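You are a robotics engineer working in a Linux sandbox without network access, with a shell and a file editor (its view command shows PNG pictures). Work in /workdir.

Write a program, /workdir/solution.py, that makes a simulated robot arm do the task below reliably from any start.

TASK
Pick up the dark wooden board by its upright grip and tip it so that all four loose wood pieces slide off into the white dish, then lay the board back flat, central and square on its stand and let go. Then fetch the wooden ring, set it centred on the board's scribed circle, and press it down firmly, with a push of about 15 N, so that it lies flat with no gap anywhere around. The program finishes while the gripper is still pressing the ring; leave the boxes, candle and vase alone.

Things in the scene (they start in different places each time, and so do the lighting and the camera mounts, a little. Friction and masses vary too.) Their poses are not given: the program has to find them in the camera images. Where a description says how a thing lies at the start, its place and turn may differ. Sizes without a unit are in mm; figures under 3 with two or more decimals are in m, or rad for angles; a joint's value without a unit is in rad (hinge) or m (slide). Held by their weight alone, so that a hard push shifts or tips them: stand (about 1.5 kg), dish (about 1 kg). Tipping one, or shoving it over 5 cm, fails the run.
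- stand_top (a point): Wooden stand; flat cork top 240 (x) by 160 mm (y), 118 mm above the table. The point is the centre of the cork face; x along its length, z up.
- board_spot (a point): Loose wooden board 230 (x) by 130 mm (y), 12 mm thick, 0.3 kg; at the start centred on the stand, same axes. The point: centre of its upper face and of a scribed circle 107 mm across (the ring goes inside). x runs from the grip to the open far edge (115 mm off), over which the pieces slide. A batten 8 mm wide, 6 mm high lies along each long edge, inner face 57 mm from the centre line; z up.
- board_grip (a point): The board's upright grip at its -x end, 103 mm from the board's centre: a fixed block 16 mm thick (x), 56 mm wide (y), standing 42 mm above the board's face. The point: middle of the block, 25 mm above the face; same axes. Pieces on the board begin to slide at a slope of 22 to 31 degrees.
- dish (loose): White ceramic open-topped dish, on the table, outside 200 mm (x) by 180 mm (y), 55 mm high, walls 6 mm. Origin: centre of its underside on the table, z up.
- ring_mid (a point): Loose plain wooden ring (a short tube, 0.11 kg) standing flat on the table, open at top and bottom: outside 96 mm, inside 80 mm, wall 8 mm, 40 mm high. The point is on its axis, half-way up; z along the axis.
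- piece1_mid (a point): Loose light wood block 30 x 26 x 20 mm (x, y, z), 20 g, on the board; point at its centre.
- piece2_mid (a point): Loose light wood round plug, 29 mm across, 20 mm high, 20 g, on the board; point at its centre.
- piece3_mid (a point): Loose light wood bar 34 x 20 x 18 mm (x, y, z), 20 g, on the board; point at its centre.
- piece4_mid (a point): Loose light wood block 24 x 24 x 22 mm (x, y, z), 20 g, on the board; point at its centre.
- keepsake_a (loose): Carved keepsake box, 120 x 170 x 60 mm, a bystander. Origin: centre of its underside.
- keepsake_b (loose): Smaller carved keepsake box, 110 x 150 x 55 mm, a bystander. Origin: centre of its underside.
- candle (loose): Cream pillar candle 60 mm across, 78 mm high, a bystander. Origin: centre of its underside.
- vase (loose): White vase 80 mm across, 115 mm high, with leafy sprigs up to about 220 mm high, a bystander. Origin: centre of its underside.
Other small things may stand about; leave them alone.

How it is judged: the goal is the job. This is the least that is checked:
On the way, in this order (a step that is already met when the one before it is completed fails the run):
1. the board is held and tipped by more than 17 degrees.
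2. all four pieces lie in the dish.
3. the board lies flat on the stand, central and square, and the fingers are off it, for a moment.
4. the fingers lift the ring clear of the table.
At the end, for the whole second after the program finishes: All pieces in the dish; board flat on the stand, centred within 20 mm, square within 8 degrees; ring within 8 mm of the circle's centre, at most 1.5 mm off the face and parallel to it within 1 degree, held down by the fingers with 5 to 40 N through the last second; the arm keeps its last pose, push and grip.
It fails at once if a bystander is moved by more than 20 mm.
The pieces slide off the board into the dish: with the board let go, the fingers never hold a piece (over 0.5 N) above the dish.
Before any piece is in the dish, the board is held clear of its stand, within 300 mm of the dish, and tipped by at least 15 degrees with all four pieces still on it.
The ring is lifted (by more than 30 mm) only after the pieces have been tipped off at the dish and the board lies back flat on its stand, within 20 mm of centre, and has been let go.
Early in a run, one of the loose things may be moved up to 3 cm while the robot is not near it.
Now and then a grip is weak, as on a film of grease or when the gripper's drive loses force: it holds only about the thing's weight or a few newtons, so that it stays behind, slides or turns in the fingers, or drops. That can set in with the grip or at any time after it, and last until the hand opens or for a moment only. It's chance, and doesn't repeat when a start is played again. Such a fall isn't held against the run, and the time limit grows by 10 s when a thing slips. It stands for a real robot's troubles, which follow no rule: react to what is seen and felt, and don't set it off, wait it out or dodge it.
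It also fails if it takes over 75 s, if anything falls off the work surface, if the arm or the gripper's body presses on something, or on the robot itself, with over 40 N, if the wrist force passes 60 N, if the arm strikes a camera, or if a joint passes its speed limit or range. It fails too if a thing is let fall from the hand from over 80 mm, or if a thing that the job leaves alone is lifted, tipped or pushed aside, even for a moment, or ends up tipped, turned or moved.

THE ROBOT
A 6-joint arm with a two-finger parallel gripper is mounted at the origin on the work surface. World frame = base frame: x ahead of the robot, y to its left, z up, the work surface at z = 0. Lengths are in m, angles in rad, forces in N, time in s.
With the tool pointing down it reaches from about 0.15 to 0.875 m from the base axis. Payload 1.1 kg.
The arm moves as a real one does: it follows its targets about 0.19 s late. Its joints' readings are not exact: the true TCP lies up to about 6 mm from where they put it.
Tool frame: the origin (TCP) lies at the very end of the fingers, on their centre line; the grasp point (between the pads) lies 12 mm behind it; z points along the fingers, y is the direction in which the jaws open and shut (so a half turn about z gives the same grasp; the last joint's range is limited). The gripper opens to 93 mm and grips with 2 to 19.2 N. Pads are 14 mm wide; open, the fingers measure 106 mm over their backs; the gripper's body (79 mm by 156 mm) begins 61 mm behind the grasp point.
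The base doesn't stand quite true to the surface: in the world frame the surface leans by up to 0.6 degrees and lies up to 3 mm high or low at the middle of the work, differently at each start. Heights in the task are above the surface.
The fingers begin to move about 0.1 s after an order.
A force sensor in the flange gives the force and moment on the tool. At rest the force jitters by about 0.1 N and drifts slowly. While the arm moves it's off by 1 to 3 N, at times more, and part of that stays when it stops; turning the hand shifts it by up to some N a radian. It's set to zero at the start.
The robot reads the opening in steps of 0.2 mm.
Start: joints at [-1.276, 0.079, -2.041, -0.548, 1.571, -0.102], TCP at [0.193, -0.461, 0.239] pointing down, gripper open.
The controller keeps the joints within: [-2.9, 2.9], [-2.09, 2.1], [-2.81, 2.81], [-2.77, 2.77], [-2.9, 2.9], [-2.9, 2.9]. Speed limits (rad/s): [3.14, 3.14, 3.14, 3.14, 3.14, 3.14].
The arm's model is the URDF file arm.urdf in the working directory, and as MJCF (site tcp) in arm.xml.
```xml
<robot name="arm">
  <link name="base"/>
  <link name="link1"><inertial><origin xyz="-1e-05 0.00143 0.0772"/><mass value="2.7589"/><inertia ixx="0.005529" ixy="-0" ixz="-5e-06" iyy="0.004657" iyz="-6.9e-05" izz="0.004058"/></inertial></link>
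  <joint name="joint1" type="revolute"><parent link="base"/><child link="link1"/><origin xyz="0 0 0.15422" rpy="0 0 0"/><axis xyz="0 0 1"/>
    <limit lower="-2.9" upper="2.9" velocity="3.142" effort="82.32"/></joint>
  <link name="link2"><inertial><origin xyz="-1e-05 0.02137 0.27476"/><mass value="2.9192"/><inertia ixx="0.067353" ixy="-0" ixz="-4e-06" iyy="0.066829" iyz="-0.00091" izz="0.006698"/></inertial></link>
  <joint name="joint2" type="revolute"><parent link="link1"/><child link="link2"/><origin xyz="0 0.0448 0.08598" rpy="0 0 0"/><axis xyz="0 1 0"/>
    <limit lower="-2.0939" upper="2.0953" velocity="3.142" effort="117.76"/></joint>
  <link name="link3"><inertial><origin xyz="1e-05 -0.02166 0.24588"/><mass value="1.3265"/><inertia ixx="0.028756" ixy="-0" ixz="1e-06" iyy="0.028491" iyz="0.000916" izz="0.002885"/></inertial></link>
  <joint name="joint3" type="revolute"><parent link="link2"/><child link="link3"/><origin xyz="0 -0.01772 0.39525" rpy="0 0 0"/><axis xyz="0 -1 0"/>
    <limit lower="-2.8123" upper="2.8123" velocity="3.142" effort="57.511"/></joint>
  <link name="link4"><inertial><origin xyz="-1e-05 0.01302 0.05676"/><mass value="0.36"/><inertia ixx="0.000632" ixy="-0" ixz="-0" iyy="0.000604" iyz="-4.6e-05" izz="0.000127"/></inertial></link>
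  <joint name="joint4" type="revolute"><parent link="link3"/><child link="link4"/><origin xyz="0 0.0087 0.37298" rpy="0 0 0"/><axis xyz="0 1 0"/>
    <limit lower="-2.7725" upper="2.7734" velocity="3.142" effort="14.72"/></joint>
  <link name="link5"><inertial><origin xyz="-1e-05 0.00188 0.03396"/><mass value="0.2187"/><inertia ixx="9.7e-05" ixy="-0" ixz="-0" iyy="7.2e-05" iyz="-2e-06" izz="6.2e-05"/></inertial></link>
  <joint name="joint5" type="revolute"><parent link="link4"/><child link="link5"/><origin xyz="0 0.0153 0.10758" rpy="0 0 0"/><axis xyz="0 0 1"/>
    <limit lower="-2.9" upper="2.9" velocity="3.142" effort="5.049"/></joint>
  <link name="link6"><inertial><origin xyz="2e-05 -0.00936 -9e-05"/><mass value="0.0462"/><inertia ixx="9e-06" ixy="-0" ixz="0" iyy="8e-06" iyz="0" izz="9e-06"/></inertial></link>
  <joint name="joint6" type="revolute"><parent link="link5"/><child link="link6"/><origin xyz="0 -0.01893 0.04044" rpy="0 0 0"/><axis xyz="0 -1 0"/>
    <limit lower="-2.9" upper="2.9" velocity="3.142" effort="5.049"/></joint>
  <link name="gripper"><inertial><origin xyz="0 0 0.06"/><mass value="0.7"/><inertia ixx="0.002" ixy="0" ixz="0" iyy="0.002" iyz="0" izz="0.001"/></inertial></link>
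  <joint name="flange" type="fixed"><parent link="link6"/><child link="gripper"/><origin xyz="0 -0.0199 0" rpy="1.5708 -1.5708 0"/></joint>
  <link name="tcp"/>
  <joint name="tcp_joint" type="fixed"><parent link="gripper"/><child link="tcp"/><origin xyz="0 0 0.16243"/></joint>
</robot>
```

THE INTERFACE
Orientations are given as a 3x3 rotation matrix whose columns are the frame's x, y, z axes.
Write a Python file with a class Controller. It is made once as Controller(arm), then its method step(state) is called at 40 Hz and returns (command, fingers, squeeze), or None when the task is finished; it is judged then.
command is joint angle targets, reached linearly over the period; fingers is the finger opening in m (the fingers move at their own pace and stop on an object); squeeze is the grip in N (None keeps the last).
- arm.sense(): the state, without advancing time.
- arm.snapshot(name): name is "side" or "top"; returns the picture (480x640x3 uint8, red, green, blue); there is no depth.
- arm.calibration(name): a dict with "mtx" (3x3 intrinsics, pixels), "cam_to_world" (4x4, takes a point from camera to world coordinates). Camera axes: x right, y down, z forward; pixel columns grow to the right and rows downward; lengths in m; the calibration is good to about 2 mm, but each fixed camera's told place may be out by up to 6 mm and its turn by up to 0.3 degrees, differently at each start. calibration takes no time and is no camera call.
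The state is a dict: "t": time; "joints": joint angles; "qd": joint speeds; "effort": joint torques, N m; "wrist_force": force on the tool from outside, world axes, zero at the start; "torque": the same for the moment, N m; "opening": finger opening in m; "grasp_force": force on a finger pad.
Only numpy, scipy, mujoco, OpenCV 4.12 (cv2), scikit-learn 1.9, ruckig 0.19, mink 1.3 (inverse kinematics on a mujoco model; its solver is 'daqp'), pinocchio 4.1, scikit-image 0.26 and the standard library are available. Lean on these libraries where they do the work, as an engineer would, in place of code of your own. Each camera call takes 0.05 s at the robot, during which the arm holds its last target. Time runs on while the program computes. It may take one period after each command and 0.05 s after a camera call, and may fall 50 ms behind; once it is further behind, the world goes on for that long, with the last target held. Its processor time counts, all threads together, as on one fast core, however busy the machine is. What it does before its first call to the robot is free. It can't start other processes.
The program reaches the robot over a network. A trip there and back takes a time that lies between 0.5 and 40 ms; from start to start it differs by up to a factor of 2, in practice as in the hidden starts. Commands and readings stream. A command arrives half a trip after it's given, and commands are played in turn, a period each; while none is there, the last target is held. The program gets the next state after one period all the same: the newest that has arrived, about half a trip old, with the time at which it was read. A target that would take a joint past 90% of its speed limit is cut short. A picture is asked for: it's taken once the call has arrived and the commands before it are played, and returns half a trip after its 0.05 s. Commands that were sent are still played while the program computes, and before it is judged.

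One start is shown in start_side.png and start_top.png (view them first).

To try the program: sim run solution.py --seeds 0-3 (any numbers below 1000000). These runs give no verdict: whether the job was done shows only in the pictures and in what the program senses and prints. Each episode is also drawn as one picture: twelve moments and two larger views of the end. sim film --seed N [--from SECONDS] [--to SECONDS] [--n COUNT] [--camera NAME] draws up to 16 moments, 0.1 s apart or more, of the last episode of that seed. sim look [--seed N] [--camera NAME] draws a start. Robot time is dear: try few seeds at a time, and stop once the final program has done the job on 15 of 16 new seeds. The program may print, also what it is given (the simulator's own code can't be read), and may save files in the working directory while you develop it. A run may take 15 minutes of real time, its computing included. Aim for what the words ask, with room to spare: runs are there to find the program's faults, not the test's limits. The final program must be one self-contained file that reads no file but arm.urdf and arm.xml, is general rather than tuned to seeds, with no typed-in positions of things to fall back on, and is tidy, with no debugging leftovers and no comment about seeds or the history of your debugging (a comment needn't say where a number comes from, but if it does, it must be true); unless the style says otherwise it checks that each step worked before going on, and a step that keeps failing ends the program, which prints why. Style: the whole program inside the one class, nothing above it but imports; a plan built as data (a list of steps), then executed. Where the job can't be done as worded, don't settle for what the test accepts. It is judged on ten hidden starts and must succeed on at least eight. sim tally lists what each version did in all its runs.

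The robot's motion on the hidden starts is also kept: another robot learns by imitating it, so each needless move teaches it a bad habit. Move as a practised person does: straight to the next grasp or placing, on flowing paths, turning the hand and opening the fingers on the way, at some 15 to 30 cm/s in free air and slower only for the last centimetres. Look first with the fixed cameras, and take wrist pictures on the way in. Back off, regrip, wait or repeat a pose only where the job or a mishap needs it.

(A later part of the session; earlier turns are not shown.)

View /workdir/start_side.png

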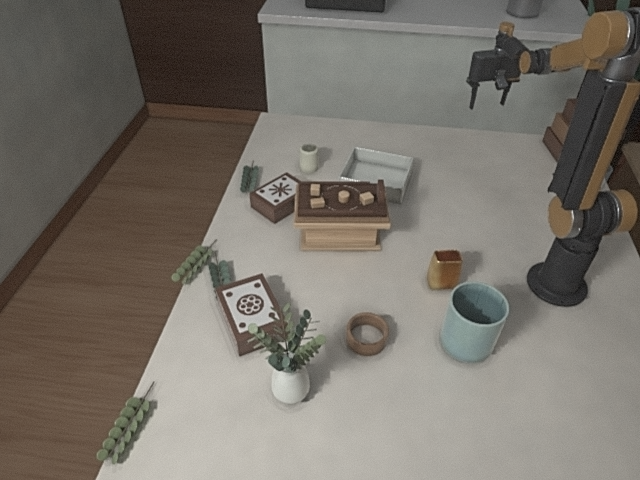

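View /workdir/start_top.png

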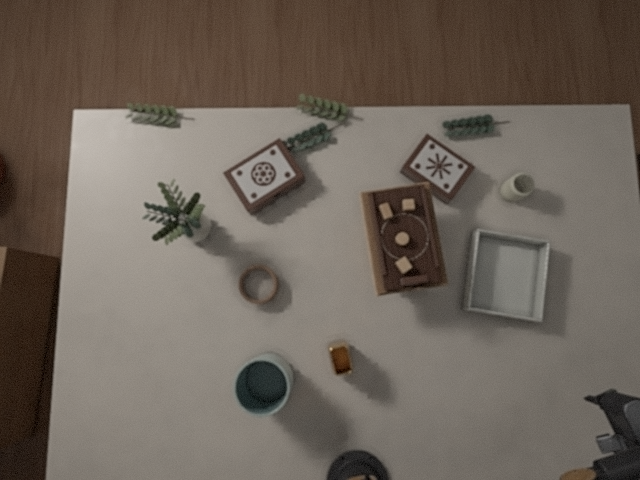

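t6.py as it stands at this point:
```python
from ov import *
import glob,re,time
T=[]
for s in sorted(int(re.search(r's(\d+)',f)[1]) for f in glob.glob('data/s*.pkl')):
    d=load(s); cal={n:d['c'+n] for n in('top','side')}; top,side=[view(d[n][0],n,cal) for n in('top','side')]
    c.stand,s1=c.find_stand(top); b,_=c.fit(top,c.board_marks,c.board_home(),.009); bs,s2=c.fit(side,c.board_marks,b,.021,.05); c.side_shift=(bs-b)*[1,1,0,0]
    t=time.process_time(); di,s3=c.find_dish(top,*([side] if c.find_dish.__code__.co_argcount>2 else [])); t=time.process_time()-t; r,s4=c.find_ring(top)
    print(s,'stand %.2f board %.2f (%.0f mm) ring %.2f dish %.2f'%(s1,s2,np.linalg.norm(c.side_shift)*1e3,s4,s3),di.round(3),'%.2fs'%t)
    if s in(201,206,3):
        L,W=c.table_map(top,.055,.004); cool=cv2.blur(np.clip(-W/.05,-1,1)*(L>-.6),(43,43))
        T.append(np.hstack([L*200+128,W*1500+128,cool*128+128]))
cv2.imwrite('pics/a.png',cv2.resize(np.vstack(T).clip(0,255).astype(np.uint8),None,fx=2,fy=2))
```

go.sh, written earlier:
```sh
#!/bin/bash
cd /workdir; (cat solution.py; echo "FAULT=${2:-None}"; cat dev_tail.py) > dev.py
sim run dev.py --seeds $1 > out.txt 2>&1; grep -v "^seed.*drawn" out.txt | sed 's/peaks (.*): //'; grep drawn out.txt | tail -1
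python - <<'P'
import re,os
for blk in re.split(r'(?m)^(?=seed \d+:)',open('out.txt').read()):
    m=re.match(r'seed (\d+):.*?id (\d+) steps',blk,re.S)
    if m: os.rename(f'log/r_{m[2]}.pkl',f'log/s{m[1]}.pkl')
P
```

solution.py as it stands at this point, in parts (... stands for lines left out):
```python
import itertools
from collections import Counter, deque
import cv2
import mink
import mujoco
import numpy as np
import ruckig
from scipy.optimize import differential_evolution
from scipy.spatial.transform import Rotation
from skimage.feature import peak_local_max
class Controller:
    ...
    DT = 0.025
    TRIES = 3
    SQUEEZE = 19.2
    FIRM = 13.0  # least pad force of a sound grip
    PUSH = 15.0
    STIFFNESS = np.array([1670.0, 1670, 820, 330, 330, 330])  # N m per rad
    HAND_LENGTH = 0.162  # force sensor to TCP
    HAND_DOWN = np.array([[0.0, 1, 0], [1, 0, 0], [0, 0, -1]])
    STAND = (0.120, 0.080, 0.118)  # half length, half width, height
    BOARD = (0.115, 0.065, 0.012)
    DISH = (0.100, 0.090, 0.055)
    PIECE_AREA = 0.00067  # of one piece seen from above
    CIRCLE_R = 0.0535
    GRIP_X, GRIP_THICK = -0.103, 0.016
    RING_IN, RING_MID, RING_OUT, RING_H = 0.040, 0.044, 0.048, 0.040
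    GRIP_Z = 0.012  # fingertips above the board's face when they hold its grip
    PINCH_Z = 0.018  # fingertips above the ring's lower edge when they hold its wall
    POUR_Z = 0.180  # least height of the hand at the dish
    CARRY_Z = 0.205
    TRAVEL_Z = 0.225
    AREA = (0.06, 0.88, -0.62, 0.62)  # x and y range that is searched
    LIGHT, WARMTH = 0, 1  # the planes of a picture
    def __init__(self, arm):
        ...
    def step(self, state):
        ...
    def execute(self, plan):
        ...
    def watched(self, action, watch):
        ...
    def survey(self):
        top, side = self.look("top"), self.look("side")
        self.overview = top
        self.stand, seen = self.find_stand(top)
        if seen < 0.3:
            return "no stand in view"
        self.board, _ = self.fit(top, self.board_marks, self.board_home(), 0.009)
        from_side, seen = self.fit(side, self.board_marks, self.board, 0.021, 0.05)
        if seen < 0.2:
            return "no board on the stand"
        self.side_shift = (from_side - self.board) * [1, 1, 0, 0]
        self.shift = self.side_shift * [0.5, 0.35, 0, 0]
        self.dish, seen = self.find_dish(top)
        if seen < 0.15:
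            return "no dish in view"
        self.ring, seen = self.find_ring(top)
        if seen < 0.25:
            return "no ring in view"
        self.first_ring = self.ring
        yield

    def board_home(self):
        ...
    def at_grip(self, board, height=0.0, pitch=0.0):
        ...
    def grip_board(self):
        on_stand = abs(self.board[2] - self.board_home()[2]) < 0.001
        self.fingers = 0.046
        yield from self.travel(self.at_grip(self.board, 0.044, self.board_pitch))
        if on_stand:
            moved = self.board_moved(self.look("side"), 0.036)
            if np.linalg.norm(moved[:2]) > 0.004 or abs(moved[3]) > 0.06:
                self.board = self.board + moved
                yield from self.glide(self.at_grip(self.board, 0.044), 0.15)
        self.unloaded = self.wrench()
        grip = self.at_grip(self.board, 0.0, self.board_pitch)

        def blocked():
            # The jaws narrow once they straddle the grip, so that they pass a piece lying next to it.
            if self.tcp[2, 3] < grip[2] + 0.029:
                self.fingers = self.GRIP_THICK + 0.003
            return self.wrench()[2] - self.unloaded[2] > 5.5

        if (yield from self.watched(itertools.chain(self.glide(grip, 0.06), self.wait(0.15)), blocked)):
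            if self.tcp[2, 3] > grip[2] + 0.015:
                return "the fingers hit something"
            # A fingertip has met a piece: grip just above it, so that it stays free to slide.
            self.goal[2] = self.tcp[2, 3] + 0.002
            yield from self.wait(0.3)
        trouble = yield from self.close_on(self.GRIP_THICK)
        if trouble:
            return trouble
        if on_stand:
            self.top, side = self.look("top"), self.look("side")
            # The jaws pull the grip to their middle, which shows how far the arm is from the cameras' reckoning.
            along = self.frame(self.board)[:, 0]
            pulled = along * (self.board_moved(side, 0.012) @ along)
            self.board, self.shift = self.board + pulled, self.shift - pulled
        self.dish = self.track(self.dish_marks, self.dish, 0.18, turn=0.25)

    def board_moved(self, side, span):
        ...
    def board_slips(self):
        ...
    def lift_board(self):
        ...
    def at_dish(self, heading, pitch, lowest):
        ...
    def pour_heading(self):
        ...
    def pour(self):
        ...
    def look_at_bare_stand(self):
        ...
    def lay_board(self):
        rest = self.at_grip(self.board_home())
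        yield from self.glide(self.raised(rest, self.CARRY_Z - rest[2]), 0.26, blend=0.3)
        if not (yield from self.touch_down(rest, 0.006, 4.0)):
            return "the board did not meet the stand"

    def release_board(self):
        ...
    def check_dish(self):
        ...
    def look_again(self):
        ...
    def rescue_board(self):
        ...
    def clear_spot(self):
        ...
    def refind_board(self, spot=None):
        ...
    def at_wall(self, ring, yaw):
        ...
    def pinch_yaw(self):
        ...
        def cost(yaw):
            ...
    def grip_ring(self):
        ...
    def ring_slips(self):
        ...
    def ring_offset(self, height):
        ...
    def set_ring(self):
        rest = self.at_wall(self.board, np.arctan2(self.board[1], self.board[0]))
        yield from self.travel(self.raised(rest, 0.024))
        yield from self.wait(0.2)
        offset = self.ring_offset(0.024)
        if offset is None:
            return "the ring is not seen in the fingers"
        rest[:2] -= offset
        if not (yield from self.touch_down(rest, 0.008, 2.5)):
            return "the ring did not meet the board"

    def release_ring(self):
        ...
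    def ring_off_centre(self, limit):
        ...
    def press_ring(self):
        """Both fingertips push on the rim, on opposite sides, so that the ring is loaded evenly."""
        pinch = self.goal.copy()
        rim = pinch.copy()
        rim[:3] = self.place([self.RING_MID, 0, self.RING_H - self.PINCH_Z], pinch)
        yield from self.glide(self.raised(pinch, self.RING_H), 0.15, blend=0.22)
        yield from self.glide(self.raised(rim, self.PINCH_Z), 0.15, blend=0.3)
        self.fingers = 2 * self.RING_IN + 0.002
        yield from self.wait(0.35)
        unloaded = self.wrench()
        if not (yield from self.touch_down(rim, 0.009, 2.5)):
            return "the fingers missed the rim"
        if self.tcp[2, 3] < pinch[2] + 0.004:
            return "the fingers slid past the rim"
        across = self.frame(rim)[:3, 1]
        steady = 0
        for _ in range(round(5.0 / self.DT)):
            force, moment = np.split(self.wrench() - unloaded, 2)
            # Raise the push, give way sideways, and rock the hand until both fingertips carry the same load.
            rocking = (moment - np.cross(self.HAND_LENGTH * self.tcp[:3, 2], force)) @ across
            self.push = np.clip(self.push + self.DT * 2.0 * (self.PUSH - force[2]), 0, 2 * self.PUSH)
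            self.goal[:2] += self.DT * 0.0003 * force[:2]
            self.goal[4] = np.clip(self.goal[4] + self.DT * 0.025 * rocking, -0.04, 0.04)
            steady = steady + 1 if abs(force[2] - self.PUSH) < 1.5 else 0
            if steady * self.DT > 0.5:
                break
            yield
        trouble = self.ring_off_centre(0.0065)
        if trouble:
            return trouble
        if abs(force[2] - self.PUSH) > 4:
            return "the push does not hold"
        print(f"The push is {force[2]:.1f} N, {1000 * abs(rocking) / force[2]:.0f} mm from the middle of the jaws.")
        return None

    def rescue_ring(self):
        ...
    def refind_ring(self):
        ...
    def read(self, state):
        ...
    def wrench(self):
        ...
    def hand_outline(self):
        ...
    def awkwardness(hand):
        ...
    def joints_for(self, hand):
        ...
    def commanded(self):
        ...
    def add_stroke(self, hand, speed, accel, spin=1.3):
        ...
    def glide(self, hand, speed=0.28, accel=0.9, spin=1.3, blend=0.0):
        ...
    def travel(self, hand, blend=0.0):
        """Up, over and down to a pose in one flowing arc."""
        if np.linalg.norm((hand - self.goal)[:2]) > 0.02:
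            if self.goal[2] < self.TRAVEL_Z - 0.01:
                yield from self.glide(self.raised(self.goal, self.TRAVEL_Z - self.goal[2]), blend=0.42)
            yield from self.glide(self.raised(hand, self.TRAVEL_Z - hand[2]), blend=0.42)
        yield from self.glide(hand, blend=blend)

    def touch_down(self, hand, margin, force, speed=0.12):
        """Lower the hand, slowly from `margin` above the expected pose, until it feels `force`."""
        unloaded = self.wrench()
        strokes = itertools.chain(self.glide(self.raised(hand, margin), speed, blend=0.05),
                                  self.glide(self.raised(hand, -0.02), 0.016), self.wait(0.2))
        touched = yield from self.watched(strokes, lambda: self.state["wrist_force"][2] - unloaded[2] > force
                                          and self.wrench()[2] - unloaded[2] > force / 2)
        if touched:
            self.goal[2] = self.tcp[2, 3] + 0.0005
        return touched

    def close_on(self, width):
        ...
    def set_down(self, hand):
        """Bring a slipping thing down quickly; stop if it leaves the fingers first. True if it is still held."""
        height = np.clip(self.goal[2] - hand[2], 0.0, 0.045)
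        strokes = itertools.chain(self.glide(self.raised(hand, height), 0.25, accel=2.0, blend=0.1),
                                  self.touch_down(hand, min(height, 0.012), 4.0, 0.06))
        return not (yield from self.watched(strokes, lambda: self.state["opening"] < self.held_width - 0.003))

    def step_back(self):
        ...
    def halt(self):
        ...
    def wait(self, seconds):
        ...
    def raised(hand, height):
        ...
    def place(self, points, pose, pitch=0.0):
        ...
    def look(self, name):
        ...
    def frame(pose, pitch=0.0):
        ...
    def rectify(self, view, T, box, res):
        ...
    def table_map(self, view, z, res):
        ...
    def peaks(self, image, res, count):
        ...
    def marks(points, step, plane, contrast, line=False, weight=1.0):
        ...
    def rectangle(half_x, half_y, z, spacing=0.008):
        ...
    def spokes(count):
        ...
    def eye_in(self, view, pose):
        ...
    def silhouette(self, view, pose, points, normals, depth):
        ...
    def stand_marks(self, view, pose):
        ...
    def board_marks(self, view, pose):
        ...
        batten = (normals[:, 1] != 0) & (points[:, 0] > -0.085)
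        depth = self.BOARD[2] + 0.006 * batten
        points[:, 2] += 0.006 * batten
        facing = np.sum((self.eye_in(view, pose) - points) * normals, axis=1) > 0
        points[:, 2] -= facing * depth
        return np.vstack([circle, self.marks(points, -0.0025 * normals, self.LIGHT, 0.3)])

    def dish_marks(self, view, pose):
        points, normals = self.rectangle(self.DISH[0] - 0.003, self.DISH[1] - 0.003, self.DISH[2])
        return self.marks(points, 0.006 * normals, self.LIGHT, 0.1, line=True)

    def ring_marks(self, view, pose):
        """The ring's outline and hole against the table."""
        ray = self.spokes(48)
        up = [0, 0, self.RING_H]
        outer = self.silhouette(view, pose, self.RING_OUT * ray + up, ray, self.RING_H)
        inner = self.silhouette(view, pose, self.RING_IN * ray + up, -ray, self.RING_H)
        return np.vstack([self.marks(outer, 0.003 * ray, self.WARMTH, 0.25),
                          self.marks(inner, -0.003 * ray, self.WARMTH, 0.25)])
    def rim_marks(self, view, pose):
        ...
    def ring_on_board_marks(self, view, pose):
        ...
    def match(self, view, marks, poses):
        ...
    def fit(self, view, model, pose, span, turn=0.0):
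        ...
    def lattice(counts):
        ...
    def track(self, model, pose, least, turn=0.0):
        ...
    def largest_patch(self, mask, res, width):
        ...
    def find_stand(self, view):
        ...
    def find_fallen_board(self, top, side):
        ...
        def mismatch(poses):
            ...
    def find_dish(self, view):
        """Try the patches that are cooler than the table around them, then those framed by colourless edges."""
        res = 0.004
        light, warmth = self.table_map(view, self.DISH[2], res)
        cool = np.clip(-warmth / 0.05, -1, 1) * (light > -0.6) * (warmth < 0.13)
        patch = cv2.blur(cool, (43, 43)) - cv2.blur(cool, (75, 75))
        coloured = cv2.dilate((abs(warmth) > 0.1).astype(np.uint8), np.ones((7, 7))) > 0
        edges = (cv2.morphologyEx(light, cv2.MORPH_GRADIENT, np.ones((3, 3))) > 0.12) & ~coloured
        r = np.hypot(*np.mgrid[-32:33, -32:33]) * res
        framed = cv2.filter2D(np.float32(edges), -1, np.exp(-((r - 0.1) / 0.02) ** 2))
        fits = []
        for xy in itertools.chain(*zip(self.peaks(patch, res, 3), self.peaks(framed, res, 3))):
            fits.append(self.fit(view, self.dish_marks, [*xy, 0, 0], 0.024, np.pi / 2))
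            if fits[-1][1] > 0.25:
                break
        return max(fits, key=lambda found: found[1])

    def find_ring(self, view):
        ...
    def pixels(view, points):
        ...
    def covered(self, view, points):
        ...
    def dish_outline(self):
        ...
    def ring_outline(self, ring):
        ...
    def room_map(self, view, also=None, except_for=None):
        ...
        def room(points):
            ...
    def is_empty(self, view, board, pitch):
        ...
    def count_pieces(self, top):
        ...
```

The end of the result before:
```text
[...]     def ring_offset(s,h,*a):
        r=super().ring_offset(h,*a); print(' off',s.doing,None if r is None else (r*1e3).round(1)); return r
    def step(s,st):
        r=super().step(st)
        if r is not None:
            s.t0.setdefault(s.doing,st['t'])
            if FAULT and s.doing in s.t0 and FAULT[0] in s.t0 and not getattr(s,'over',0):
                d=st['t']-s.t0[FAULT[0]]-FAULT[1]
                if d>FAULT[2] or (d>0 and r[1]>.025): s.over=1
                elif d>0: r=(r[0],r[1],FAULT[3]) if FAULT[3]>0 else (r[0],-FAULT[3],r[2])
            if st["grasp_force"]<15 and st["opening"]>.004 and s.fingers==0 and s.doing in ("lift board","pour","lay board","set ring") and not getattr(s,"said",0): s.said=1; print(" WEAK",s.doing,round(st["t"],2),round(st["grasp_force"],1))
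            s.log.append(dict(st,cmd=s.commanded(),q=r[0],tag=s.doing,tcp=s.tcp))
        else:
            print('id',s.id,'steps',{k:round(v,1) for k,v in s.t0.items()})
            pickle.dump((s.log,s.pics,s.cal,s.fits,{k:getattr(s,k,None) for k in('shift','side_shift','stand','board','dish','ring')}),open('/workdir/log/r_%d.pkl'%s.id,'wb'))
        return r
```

```bash
cd /workdir && cat go.sh ed.py; ls log | head -50; cat > t9.py <<'E'
import pickle,glob,numpy as np
for f in sorted(glob.glob('log/s*.pkl')):
    log,pics,cal,fits,v=pickle.load(open(f,'rb'))
    def z(tag,i): 
        r=[l for l in log if l['tag']==tag]
        return r[i]['cmd'][2] if r else np.nan
    print(f,'board grip %.1f rel %.1f | ring grip %.1f rel-130 %.1f'%(1e3*z('grip board',-1),1e3*z('release board',0),1e3*z('grip ring',-1),1e3*z('release ring',0)-130))
E
python t9.py
```

```text
#!/bin/bash
cd /workdir; (cat solution.py; echo "FAULT=${2:-None}"; cat dev_tail.py) > dev.py
sim run dev.py --seeds $1 > out.txt 2>&1; grep -v "^seed.*drawn" out.txt | sed 's/peaks (.*): //'; grep drawn out.txt | tail -1
python - <<'P'
import re,os
for blk in re.split(r'(?m)^(?=seed \d+:)',open('out.txt').read()):
    m=re.match(r'seed (\d+):.*?id (\d+) steps',blk,re.S)
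    if m: os.rename(f'log/r_{m[2]}.pkl',f'log/s{m[1]}.pkl')
P
class Ed:
    def __init__(s,f='/workdir/solution.py'): s.f=f; s.t=open(f).read()
    def rep(s,a,b):
        assert s.t.count(a)==1,(s.t.count(a),a); s.t=s.t.replace(a,b)
    def fn(s,name,new):
        import re
        m=re.search(r'(?ms)^    def %s\(.*?(?=^    (?:def |@|# ----)|\Z)'%name,s.t); assert m,name
        s.t=s.t[:m.start()]+(new.strip('\n')+'\n\n' if new else '')+s.t[m.end():]
    def save(s): open(s.f,'w').write(s.t.rstrip()+'\n')
e_4008141.pkl
e_4080772.pkl
s10.pkl
s11.pkl
s12.pkl
s13.pkl
s14.pkl
s15.pkl
s16.pkl
s17.pkl
s18.pkl
s19.pkl
s2.pkl
s20.pkl
s200.pkl
s21.pkl
s22.pkl
s23.pkl
s24.pkl
s3.pkl
s4.pkl
s5.pkl
s6.pkl
s7.pkl
s8.pkl
s9.pkl
log/s10.pkl board grip 142.0 rel 142.9 | ring grip 18.0 rel-130 19.0
log/s11.pkl board grip 142.0 rel 142.8 | ring grip 18.0 rel-130 18.1
log/s12.pkl board grip 142.0 rel 142.9 | ring grip 18.0 rel-130 20.2
log/s13.pkl board grip 142.0 rel 142.9 | ring grip 18.0 rel-130 19.8
log/s14.pkl board grip 142.0 rel 142.9 | ring grip 18.0 rel-130 17.8
log/s15.pkl board grip 142.0 rel 143.1 | ring grip 18.0 rel-130 20.2
log/s16.pkl board grip 24.0 rel 143.0 | ring grip 18.0 rel-130 17.6
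log/s17.pkl board grip 23.2 rel 139.9 | ring grip 18.0 rel-130 19.9
log/s18.pkl board grip 142.0 rel 142.9 | ring grip 18.0 rel-130 19.5
log/s19.pkl board grip 142.0 rel 142.9 | ring grip 18.0 rel-130 21.0
log/s2.pkl board grip 142.0 rel 142.9 | ring grip 18.0 rel-130 16.3
log/s20.pkl board grip 24.0 rel 142.8 | ring grip 18.0 rel-130 21.4
log/s200.pkl board grip 142.0 rel 143.0 | ring grip 18.0 rel-130 19.9
log/s21.pkl board grip 142.0 rel 143.0 | ring grip 18.0 rel-130 20.2
log/s22.pkl board grip 142.0 rel 143.0 | ring grip 18.0 rel-130 17.1
log/s23.pkl board grip 142.0 rel 143.4 | ring grip 18.0 rel-130 17.9
log/s24.pkl board grip 142.0 rel 143.4 | ring grip 18.0 rel-130 21.4
log/s3.pkl board grip 142.0 rel 142.9 | ring grip 18.0 rel-130 21.4
log/s4.pkl board grip 142.0 rel 143.0 | ring grip 18.0 rel-130 17.8
log/s5.pkl board grip 142.0 rel 147.7 | ring grip 18.0 rel-130 25.9
log/s6.pkl board grip 142.0 rel 142.8 | ring grip 18.0 rel-130 18.9
log/s7.pkl board grip 142.0 rel 142.8 | ring grip 18.0 rel-130 21.2
log/s8.pkl board grip 142.0 rel 142.9 | ring grip 18.0 rel-130 18.1
log/s9.pkl board grip 142.0 rel 142.9 | ring grip 18.0 rel-130 19.1
```

```bash
cd /workdir && python - <<'E'
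from ed import Ed
e=Ed()
e.fn('dish_marks','''
    def dish_marks(self, view, pose):
        """The dish's rim: a light line, and lighter than the wall inside it."""
        points, normals = self.rectangle(self.DISH[0] - 0.003, self.DISH[1] - 0.003, self.DISH[2])
        return np.vstack([self.marks(points, 0.006 * normals, self.LIGHT, 0.1, line=True),
                          self.marks(points - 0.003 * normals, -0.003 * normals, self.LIGHT, 0.1)])
''')
e.rep('if fits[-1][1] > 0.25:','if fits[-1][1] > 0.42:')
e.rep('''        if seen < 0.15:
            return "no dish in view"''','''        if seen < 0.3:
            return "no dish in view"''')
e.rep('self.dish, 0.18, turn','self.dish, 0.33, turn')
e.rep('self.board, 0.021, 0.05)','self.board, 0.03, 0.05)')
e.rep('''    def touch_down(self, hand, margin, force, speed=0.12):
        """Lower the hand, slowly from `margin` above the expected pose, until it feels `force`."""''',
'''    def touch_down(self, hand, margin, depth, force, speed=0.12):
        """Lower the hand until it feels `force`, slowly from `margin` above the expected pose to `depth` below it.

        Slippery fingers slide on unfelt once the thing has landed; `depth` keeps their tips off the surface.
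        """''')
e.rep('self.raised(hand, -0.02), 0.016)','self.raised(hand, -depth), 0.016)')
e.rep('''        if not (yield from self.touch_down(rest, 0.006, 4.0)):
            return "the board did not meet the stand"
''','''        yield from self.touch_down(rest, 0.006, 0.006, 4.0)
''')
e.rep('''        if not (yield from self.touch_down(rest, 0.008, 2.5)):
            return "the ring did not meet the board"
''','''        yield from self.touch_down(rest, 0.008, 0.009, 2.5)
        return None
''')
e.rep('self.touch_down(rim, 0.009, 2.5)','self.touch_down(rim, 0.009, 0.02, 2.5)')
e.rep('min(height, 0.012), 4.0, 0.06)','min(height, 0.012), 0.002, 4.0, 0.06)')
e.save()
E
python t6.py 2>&1 | tail -42; ./go.sh 200 "('set ring',0.02,99,-0.0088)"
```

```text
0 stand 0.63 board 0.52 (7 mm) ring 0.59 dish 0.77 [ 0.398 -0.272  0.     0.241] 0.79s
1 stand 0.59 board 0.62 (8 mm) ring 0.50 dish 0.76 [ 0.485 -0.168  0.    -0.111] 0.26s
2 stand 0.62 board 0.40 (10 mm) ring 0.54 dish 0.67 [ 0.468 -0.256  0.     0.092] 0.29s
3 stand 0.69 board 0.45 (4 mm) ring 0.47 dish 0.56 [0.424 0.392 0.    0.135] 0.26s
4 stand 0.61 board 0.54 (5 mm) ring 0.49 dish 0.71 [ 0.44  -0.313  0.     0.224] 0.25s
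5 stand 0.65 board 0.41 (4 mm) ring 0.45 dish 0.62 [0.522 0.37  0.    0.191] 0.24s
6 stand 0.49 board 0.48 (2 mm) ring 0.41 dish 0.60 [0.465 0.424 0.    0.184] 0.20s
7 stand 0.64 board 0.42 (5 mm) ring 0.46 dish 0.63 [0.452 0.331 0.    0.212] 0.21s
8 stand 0.61 board 0.44 (6 mm) ring 0.43 dish 0.74 [ 0.509 -0.267  0.    -0.054] 0.24s
9 stand 0.65 board 0.41 (15 mm) ring 0.41 dish 0.68 [ 0.404 -0.347  0.     0.02 ] 0.26s
10 stand 0.51 board 0.40 (9 mm) ring 0.44 dish 0.65 [0.366 0.376 0.    0.05 ] 0.26s
11 stand 0.66 board 0.33 (12 mm) ring 0.63 dish 0.66 [0.376 0.206 0.    0.157] 0.21s
12 stand 0.60 board 0.52 (4 mm) ring 0.55 dish 0.71 [ 0.496 -0.326  0.     0.18 ] 0.26s
13 stand 0.52 board 0.45 (8 mm) ring 0.39 dish 0.62 [0.468 0.311 0.    0.05 ] 0.23s
14 stand 0.67 board 0.39 (8 mm) ring 0.46 dish 0.70 [0.432 0.28  0.    0.187] 0.22s
15 stand 0.51 board 0.44 (8 mm) ring 0.38 dish 0.57 [0.45  0.378 0.    0.039] 0.21s
30 stand 0.64 board 0.42 (10 mm) ring 0.59 dish 0.71 [0.394 0.274 0.    0.22 ] 0.22s
31 stand 0.60 board 0.53 (13 mm) ring 0.41 dish 0.67 [ 0.532  0.377  0.    -0.18 ] 0.21s
32 stand 0.61 board 0.50 (8 mm) ring 0.48 dish 0.74 [ 0.41  -0.241  0.    -0.22 ] 0.21s
33 stand 0.59 board 0.40 (8 mm) ring 0.59 dish 0.67 [ 0.471  0.231  0.    -0.13 ] 0.20s
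34 stand 0.50 board 0.43 (8 mm) ring 0.39 dish 0.60 [0.451 0.418 0.    0.177] 0.25s
35 stand 0.47 board 0.51 (8 mm) ring 0.40 dish 0.45 [0.45  0.402 0.    0.226] 0.71s
36 stand 0.57 board 0.31 (3 mm) ring 0.48 dish 0.63 [ 0.518  0.321  0.    -0.038] 0.25s
37 stand 0.66 board 0.38 (2 mm) ring 0.62 dish 0.57 [ 0.58  -0.298  0.    -0.234] 0.23s
38 stand 0.58 board 0.37 (6 mm) ring 0.48 dish 0.59 [0.392 0.377 0.    0.092] 0.73s
39 stand 0.63 board 0.50 (4 mm) ring 0.47 dish 0.69 [0.478 0.276 0.    0.007] 0.23s
40 stand 0.58 board 0.44 (7 mm) ring 0.37 dish 0.65 [ 0.499 -0.369  0.    -0.113] 0.21s
41 stand 0.53 board 0.32 (22 mm) ring 0.46 dish 0.67 [ 0.396 -0.339  0.     0.2  ] 0.21s
42 stand 0.49 board 0.41 (2 mm) ring 0.37 dish 0.64 [ 0.461 -0.344  0.    -0.228] 0.74s
43 stand 0.68 board 0.37 (6 mm) ring 0.45 dish 0.69 [ 0.367 -0.426  0.     0.13 ] 0.24s
44 stand 0.65 board 0.39 (4 mm) ring 0.45 dish 0.69 [ 0.426 -0.329  0.    -0.109] 0.21s
45 stand 0.59 board 0.34 (8 mm) ring 0.50 dish 0.63 [ 0.482  0.278  0.    -0.174] 0.22s
46 stand 0.64 board 0.27 (6 mm) ring 0.38 dish 0.68 [0.406 0.28  0.    0.096] 0.21s
47 stand 0.61 board 0.49 (11 mm) ring 0.50 dish 0.78 [ 0.422 -0.223  0.     0.115] 0.22s
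48 stand 0.66 board 0.51 (9 mm) ring 0.60 dish 0.65 [ 0.475 -0.381  0.    -0.176] 0.21s
49 stand 0.58 board 0.37 (4 mm) ring 0.37 dish 0.60 [ 0.454 -0.401  0.     0.084] 0.20s
201 stand 0.65 board 0.30 (8 mm) ring 0.48 dish 0.68 [0.345 0.301 0.    0.137] 0.73s
206 stand 0.52 board 0.37 (5 mm) ring 0.30 dish 0.66 [ 0.56  -0.314  0.    -0.034] 0.22s
seed 200: ran (29.61 s, 0.15 s of it while the program computed)
  {'wrist_N': 17.45, 'joint_speed': 0.33}
  printed:
    The board lies 2.4 mm and 0.1 degrees off.
    16.9 s, set ring: the ring slips
     WEAK set ring 16.91 4.7
     off set ring [-0.7 -4.5]
     off release ring [-0.8 -1.1]
    The ring lies 1.4 mm from the circle's centre.
     off press ring [0.  0.4]
    The ring lies 0.4 mm from the circle's centre.
    The push is 14.6 N, 2 mm from the middle of the jaws.
    Done after 28.1 s.
    id 4070058 steps {'survey': 0.0, 'grip board': 0.3, 'lift board': 4.3, 'pour': 5.0, 'lay board': 9.8, 'release board': 12.9, 'check dish': 13.0, 'grip ring': 13.2, 'set ring': 16.7, 'release ring': 23.0, 'press ring': 23.1}
1 run
seed 200 drawn, picture: /workdir/pics/film_101_200.png
```

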